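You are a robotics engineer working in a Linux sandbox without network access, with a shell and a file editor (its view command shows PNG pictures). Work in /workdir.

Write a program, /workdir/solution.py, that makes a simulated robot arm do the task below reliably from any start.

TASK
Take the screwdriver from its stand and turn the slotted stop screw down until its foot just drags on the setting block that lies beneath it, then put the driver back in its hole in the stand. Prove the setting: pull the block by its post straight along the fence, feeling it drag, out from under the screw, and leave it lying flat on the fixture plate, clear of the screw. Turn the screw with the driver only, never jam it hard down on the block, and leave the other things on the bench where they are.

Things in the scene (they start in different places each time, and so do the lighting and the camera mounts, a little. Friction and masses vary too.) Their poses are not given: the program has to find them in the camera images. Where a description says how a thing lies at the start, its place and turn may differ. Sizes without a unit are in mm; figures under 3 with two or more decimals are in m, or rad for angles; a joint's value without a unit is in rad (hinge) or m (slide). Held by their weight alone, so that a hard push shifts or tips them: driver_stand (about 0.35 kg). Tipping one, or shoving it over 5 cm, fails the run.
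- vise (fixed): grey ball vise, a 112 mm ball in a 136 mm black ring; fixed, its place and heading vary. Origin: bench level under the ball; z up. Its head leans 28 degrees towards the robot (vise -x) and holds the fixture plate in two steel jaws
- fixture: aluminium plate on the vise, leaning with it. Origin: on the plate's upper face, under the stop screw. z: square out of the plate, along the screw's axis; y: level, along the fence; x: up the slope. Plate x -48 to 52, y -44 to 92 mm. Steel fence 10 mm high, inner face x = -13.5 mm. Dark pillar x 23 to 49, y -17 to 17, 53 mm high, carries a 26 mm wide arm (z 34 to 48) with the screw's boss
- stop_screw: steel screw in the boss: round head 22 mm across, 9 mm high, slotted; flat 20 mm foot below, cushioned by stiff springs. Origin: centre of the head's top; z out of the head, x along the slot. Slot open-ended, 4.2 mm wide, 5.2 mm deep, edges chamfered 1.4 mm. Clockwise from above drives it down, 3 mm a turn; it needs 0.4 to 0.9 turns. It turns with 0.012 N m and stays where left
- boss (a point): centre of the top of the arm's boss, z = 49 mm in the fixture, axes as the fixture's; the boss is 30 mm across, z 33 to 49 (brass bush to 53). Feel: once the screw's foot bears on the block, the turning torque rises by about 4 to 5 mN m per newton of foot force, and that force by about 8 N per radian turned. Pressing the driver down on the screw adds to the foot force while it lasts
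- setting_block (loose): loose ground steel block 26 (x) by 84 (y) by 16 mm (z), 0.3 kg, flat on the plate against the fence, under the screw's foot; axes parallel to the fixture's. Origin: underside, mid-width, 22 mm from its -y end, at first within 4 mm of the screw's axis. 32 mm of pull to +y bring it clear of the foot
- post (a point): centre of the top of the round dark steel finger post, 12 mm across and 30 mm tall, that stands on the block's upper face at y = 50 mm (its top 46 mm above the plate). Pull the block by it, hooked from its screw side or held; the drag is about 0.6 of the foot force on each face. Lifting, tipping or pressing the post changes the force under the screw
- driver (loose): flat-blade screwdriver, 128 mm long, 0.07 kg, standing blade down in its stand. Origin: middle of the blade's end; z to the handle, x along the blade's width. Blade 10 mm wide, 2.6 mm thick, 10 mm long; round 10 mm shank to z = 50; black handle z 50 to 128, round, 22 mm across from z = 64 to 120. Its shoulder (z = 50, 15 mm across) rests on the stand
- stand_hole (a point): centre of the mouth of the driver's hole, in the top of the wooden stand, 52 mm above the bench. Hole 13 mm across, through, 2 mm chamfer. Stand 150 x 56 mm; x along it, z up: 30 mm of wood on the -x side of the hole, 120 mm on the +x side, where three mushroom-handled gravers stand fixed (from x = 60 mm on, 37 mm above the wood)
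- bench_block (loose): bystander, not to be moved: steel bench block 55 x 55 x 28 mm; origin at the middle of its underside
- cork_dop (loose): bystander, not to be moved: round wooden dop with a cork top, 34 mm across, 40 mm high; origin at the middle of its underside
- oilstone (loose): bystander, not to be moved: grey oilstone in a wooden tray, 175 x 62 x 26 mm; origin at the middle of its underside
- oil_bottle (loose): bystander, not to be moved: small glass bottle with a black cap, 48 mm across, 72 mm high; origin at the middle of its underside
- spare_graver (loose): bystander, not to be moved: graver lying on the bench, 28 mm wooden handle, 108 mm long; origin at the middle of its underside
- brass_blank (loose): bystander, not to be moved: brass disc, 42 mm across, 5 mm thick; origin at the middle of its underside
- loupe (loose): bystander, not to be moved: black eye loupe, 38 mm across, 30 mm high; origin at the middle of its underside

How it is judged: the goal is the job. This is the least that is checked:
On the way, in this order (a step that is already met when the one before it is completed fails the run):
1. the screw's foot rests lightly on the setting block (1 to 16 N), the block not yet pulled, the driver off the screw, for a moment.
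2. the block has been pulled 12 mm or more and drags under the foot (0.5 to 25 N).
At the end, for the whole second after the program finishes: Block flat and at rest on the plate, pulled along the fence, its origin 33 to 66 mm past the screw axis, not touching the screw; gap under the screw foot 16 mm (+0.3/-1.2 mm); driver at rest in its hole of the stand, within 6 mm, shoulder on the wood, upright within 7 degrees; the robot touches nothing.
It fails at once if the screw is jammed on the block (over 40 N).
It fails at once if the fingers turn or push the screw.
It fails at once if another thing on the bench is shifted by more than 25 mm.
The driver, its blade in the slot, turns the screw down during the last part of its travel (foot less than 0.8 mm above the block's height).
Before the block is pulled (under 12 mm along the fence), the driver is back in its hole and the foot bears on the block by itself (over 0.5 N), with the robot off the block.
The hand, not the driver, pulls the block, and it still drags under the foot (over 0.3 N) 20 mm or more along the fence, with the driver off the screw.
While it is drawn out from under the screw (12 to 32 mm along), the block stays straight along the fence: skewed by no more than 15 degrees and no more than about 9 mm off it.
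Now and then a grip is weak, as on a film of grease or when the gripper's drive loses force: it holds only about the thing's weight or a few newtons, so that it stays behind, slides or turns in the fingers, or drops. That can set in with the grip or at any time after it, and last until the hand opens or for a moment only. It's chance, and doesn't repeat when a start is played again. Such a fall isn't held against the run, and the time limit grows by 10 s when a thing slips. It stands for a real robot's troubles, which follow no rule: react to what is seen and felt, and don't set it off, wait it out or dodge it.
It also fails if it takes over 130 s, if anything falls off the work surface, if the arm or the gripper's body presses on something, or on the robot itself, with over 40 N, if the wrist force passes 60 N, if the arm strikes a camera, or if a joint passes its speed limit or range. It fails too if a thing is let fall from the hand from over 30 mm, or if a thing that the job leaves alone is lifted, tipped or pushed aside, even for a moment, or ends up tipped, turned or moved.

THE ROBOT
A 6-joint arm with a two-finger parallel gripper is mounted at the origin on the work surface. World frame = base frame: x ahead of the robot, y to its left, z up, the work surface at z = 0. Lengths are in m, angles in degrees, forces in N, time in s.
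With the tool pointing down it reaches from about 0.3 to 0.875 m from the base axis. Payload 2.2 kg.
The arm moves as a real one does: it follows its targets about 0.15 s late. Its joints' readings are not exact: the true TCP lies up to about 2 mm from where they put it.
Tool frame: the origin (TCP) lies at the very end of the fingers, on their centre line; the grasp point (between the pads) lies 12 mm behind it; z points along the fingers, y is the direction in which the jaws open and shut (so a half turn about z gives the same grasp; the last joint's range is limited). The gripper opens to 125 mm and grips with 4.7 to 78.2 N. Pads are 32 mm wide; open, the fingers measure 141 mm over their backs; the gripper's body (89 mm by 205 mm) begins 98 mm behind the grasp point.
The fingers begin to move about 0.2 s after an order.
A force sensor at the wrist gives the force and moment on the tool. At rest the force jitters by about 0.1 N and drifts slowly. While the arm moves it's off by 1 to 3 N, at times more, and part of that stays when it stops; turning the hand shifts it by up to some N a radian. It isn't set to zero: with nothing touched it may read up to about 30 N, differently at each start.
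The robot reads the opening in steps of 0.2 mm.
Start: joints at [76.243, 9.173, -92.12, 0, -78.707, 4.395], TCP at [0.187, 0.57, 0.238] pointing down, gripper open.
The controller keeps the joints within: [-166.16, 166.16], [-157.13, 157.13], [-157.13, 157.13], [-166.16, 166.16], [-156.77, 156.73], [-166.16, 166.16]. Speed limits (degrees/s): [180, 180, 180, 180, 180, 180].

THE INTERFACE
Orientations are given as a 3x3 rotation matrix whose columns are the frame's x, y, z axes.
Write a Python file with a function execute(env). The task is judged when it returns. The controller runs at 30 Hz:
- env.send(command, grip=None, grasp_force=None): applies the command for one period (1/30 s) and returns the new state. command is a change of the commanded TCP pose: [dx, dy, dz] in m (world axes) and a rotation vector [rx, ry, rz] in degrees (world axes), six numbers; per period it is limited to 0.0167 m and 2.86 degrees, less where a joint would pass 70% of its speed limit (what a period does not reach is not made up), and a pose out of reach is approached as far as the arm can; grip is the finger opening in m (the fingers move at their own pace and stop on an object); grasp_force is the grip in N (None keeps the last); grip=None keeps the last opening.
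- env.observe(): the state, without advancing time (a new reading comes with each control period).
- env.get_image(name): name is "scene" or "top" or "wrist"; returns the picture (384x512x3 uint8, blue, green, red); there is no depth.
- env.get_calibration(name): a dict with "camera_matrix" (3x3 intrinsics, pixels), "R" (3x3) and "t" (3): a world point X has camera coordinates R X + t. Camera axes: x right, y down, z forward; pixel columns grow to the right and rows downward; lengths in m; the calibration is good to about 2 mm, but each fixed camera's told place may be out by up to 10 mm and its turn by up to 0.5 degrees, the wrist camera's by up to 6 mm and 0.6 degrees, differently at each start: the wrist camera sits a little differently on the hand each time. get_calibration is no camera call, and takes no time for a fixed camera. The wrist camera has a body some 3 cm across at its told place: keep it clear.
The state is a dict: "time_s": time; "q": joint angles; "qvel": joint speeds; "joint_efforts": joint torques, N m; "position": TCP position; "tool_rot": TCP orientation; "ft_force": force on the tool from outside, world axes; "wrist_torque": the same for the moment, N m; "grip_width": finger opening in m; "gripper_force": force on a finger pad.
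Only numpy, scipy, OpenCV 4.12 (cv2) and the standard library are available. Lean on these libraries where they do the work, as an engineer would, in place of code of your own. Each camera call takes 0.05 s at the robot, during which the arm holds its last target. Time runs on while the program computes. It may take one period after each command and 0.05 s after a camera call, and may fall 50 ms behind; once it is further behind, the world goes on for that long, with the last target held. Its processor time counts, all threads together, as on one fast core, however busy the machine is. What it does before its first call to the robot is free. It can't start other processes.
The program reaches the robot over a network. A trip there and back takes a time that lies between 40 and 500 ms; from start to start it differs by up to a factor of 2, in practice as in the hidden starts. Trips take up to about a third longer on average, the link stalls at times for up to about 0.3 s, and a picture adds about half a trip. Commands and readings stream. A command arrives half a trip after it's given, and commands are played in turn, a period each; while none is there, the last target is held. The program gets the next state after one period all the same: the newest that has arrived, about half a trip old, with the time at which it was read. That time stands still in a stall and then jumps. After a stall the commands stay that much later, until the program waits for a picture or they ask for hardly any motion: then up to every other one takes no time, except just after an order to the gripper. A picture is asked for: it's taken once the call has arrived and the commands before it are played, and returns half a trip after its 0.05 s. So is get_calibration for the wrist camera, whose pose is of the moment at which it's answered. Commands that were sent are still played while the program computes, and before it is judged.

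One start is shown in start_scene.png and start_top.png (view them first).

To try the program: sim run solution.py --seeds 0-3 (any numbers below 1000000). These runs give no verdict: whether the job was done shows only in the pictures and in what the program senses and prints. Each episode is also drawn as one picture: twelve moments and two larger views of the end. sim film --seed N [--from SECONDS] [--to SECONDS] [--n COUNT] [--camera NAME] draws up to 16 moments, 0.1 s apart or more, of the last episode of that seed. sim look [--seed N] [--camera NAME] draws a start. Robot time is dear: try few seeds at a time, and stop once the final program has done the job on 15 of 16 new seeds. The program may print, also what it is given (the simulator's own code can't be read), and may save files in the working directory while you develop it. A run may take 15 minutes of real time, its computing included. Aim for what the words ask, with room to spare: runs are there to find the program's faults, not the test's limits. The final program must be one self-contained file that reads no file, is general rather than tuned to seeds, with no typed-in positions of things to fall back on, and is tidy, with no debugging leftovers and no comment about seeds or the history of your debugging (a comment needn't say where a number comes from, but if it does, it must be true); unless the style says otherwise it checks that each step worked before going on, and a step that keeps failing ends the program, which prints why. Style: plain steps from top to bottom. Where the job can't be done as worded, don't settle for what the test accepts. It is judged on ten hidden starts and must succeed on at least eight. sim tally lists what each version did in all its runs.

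View /workdir/start_scene.png

View /workdir/start_top.png

```bash
cd /workdir; ls -la; sim --help; sim run --help; sim look --help; sim film --help; nproc; python3 -V; python3 -c "import numpy, scipy, cv2; print(numpy.__version__, scipy.__version__, cv2.__version__)"
```

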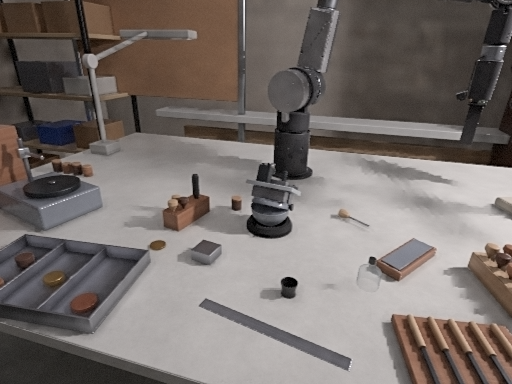

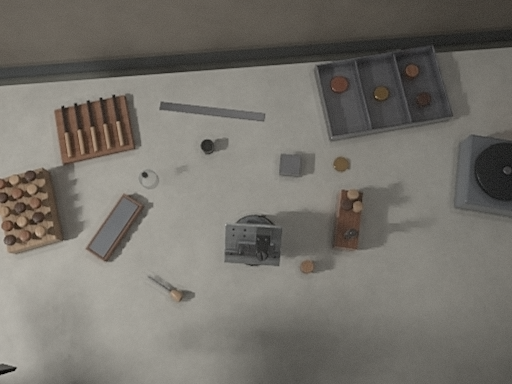

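```text
total 528
drwxr-xr-x  3 agent agent   4096 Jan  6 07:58 .
drwxr-xr-x 23 root  root    4096 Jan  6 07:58 ..
drwxr-xr-x  2 agent agent   4096 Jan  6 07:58 pics
-rw-r--r--  1 agent agent 274437 Jan  1  1970 start_scene.png
-rw-r--r--  1 agent agent 246458 Jan  1  1970 start_top.png
usage: sim [-h] {run,look,film,tally} ...

positional arguments:
  {run,look,film,tally}

options:
  -h, --help            show this help message and exit
usage: sim run [-h] [--seeds SEEDS] [--film] program

positional arguments:
  program

options:
  -h, --help     show this help message and exit
  --seeds SEEDS
  --film
usage: sim look [-h] [--seed SEED] [--camera CAMERA]

options:
  -h, --help       show this help message and exit
  --seed SEED
  --camera CAMERA
usage: sim film [-h] [--seed SEED] [--from START] [--to STOP] [--n N]
                [--camera CAMERA]

options:
  -h, --help       show this help message and exit
  --seed SEED
  --from START
  --to STOP
  --n N
  --camera CAMERA
4
Python 3.13.15
2.3.5 1.16.1 4.12.0
```

```bash
cd /workdir; ls pics; sim tally; for s in 0 1 2; do sim look --seed $s; done; sim look --seed 0 --camera wrist; sim look --seed 0 --camera top; ls pics
```

```text
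no runs yet
picture: /workdir/pics/look_1.png
picture: /workdir/pics/look_2.png
picture: /workdir/pics/look_3.png
picture: /workdir/pics/look_4.png
picture: /workdir/pics/look_5.png
look_1.png
look_2.png
look_3.png
look_4.png
look_5.png
```

View /workdir/pics/look_1.png

View /workdir/pics/look_2.png

View /workdir/pics/look_4.png

View /workdir/pics/look_5.png

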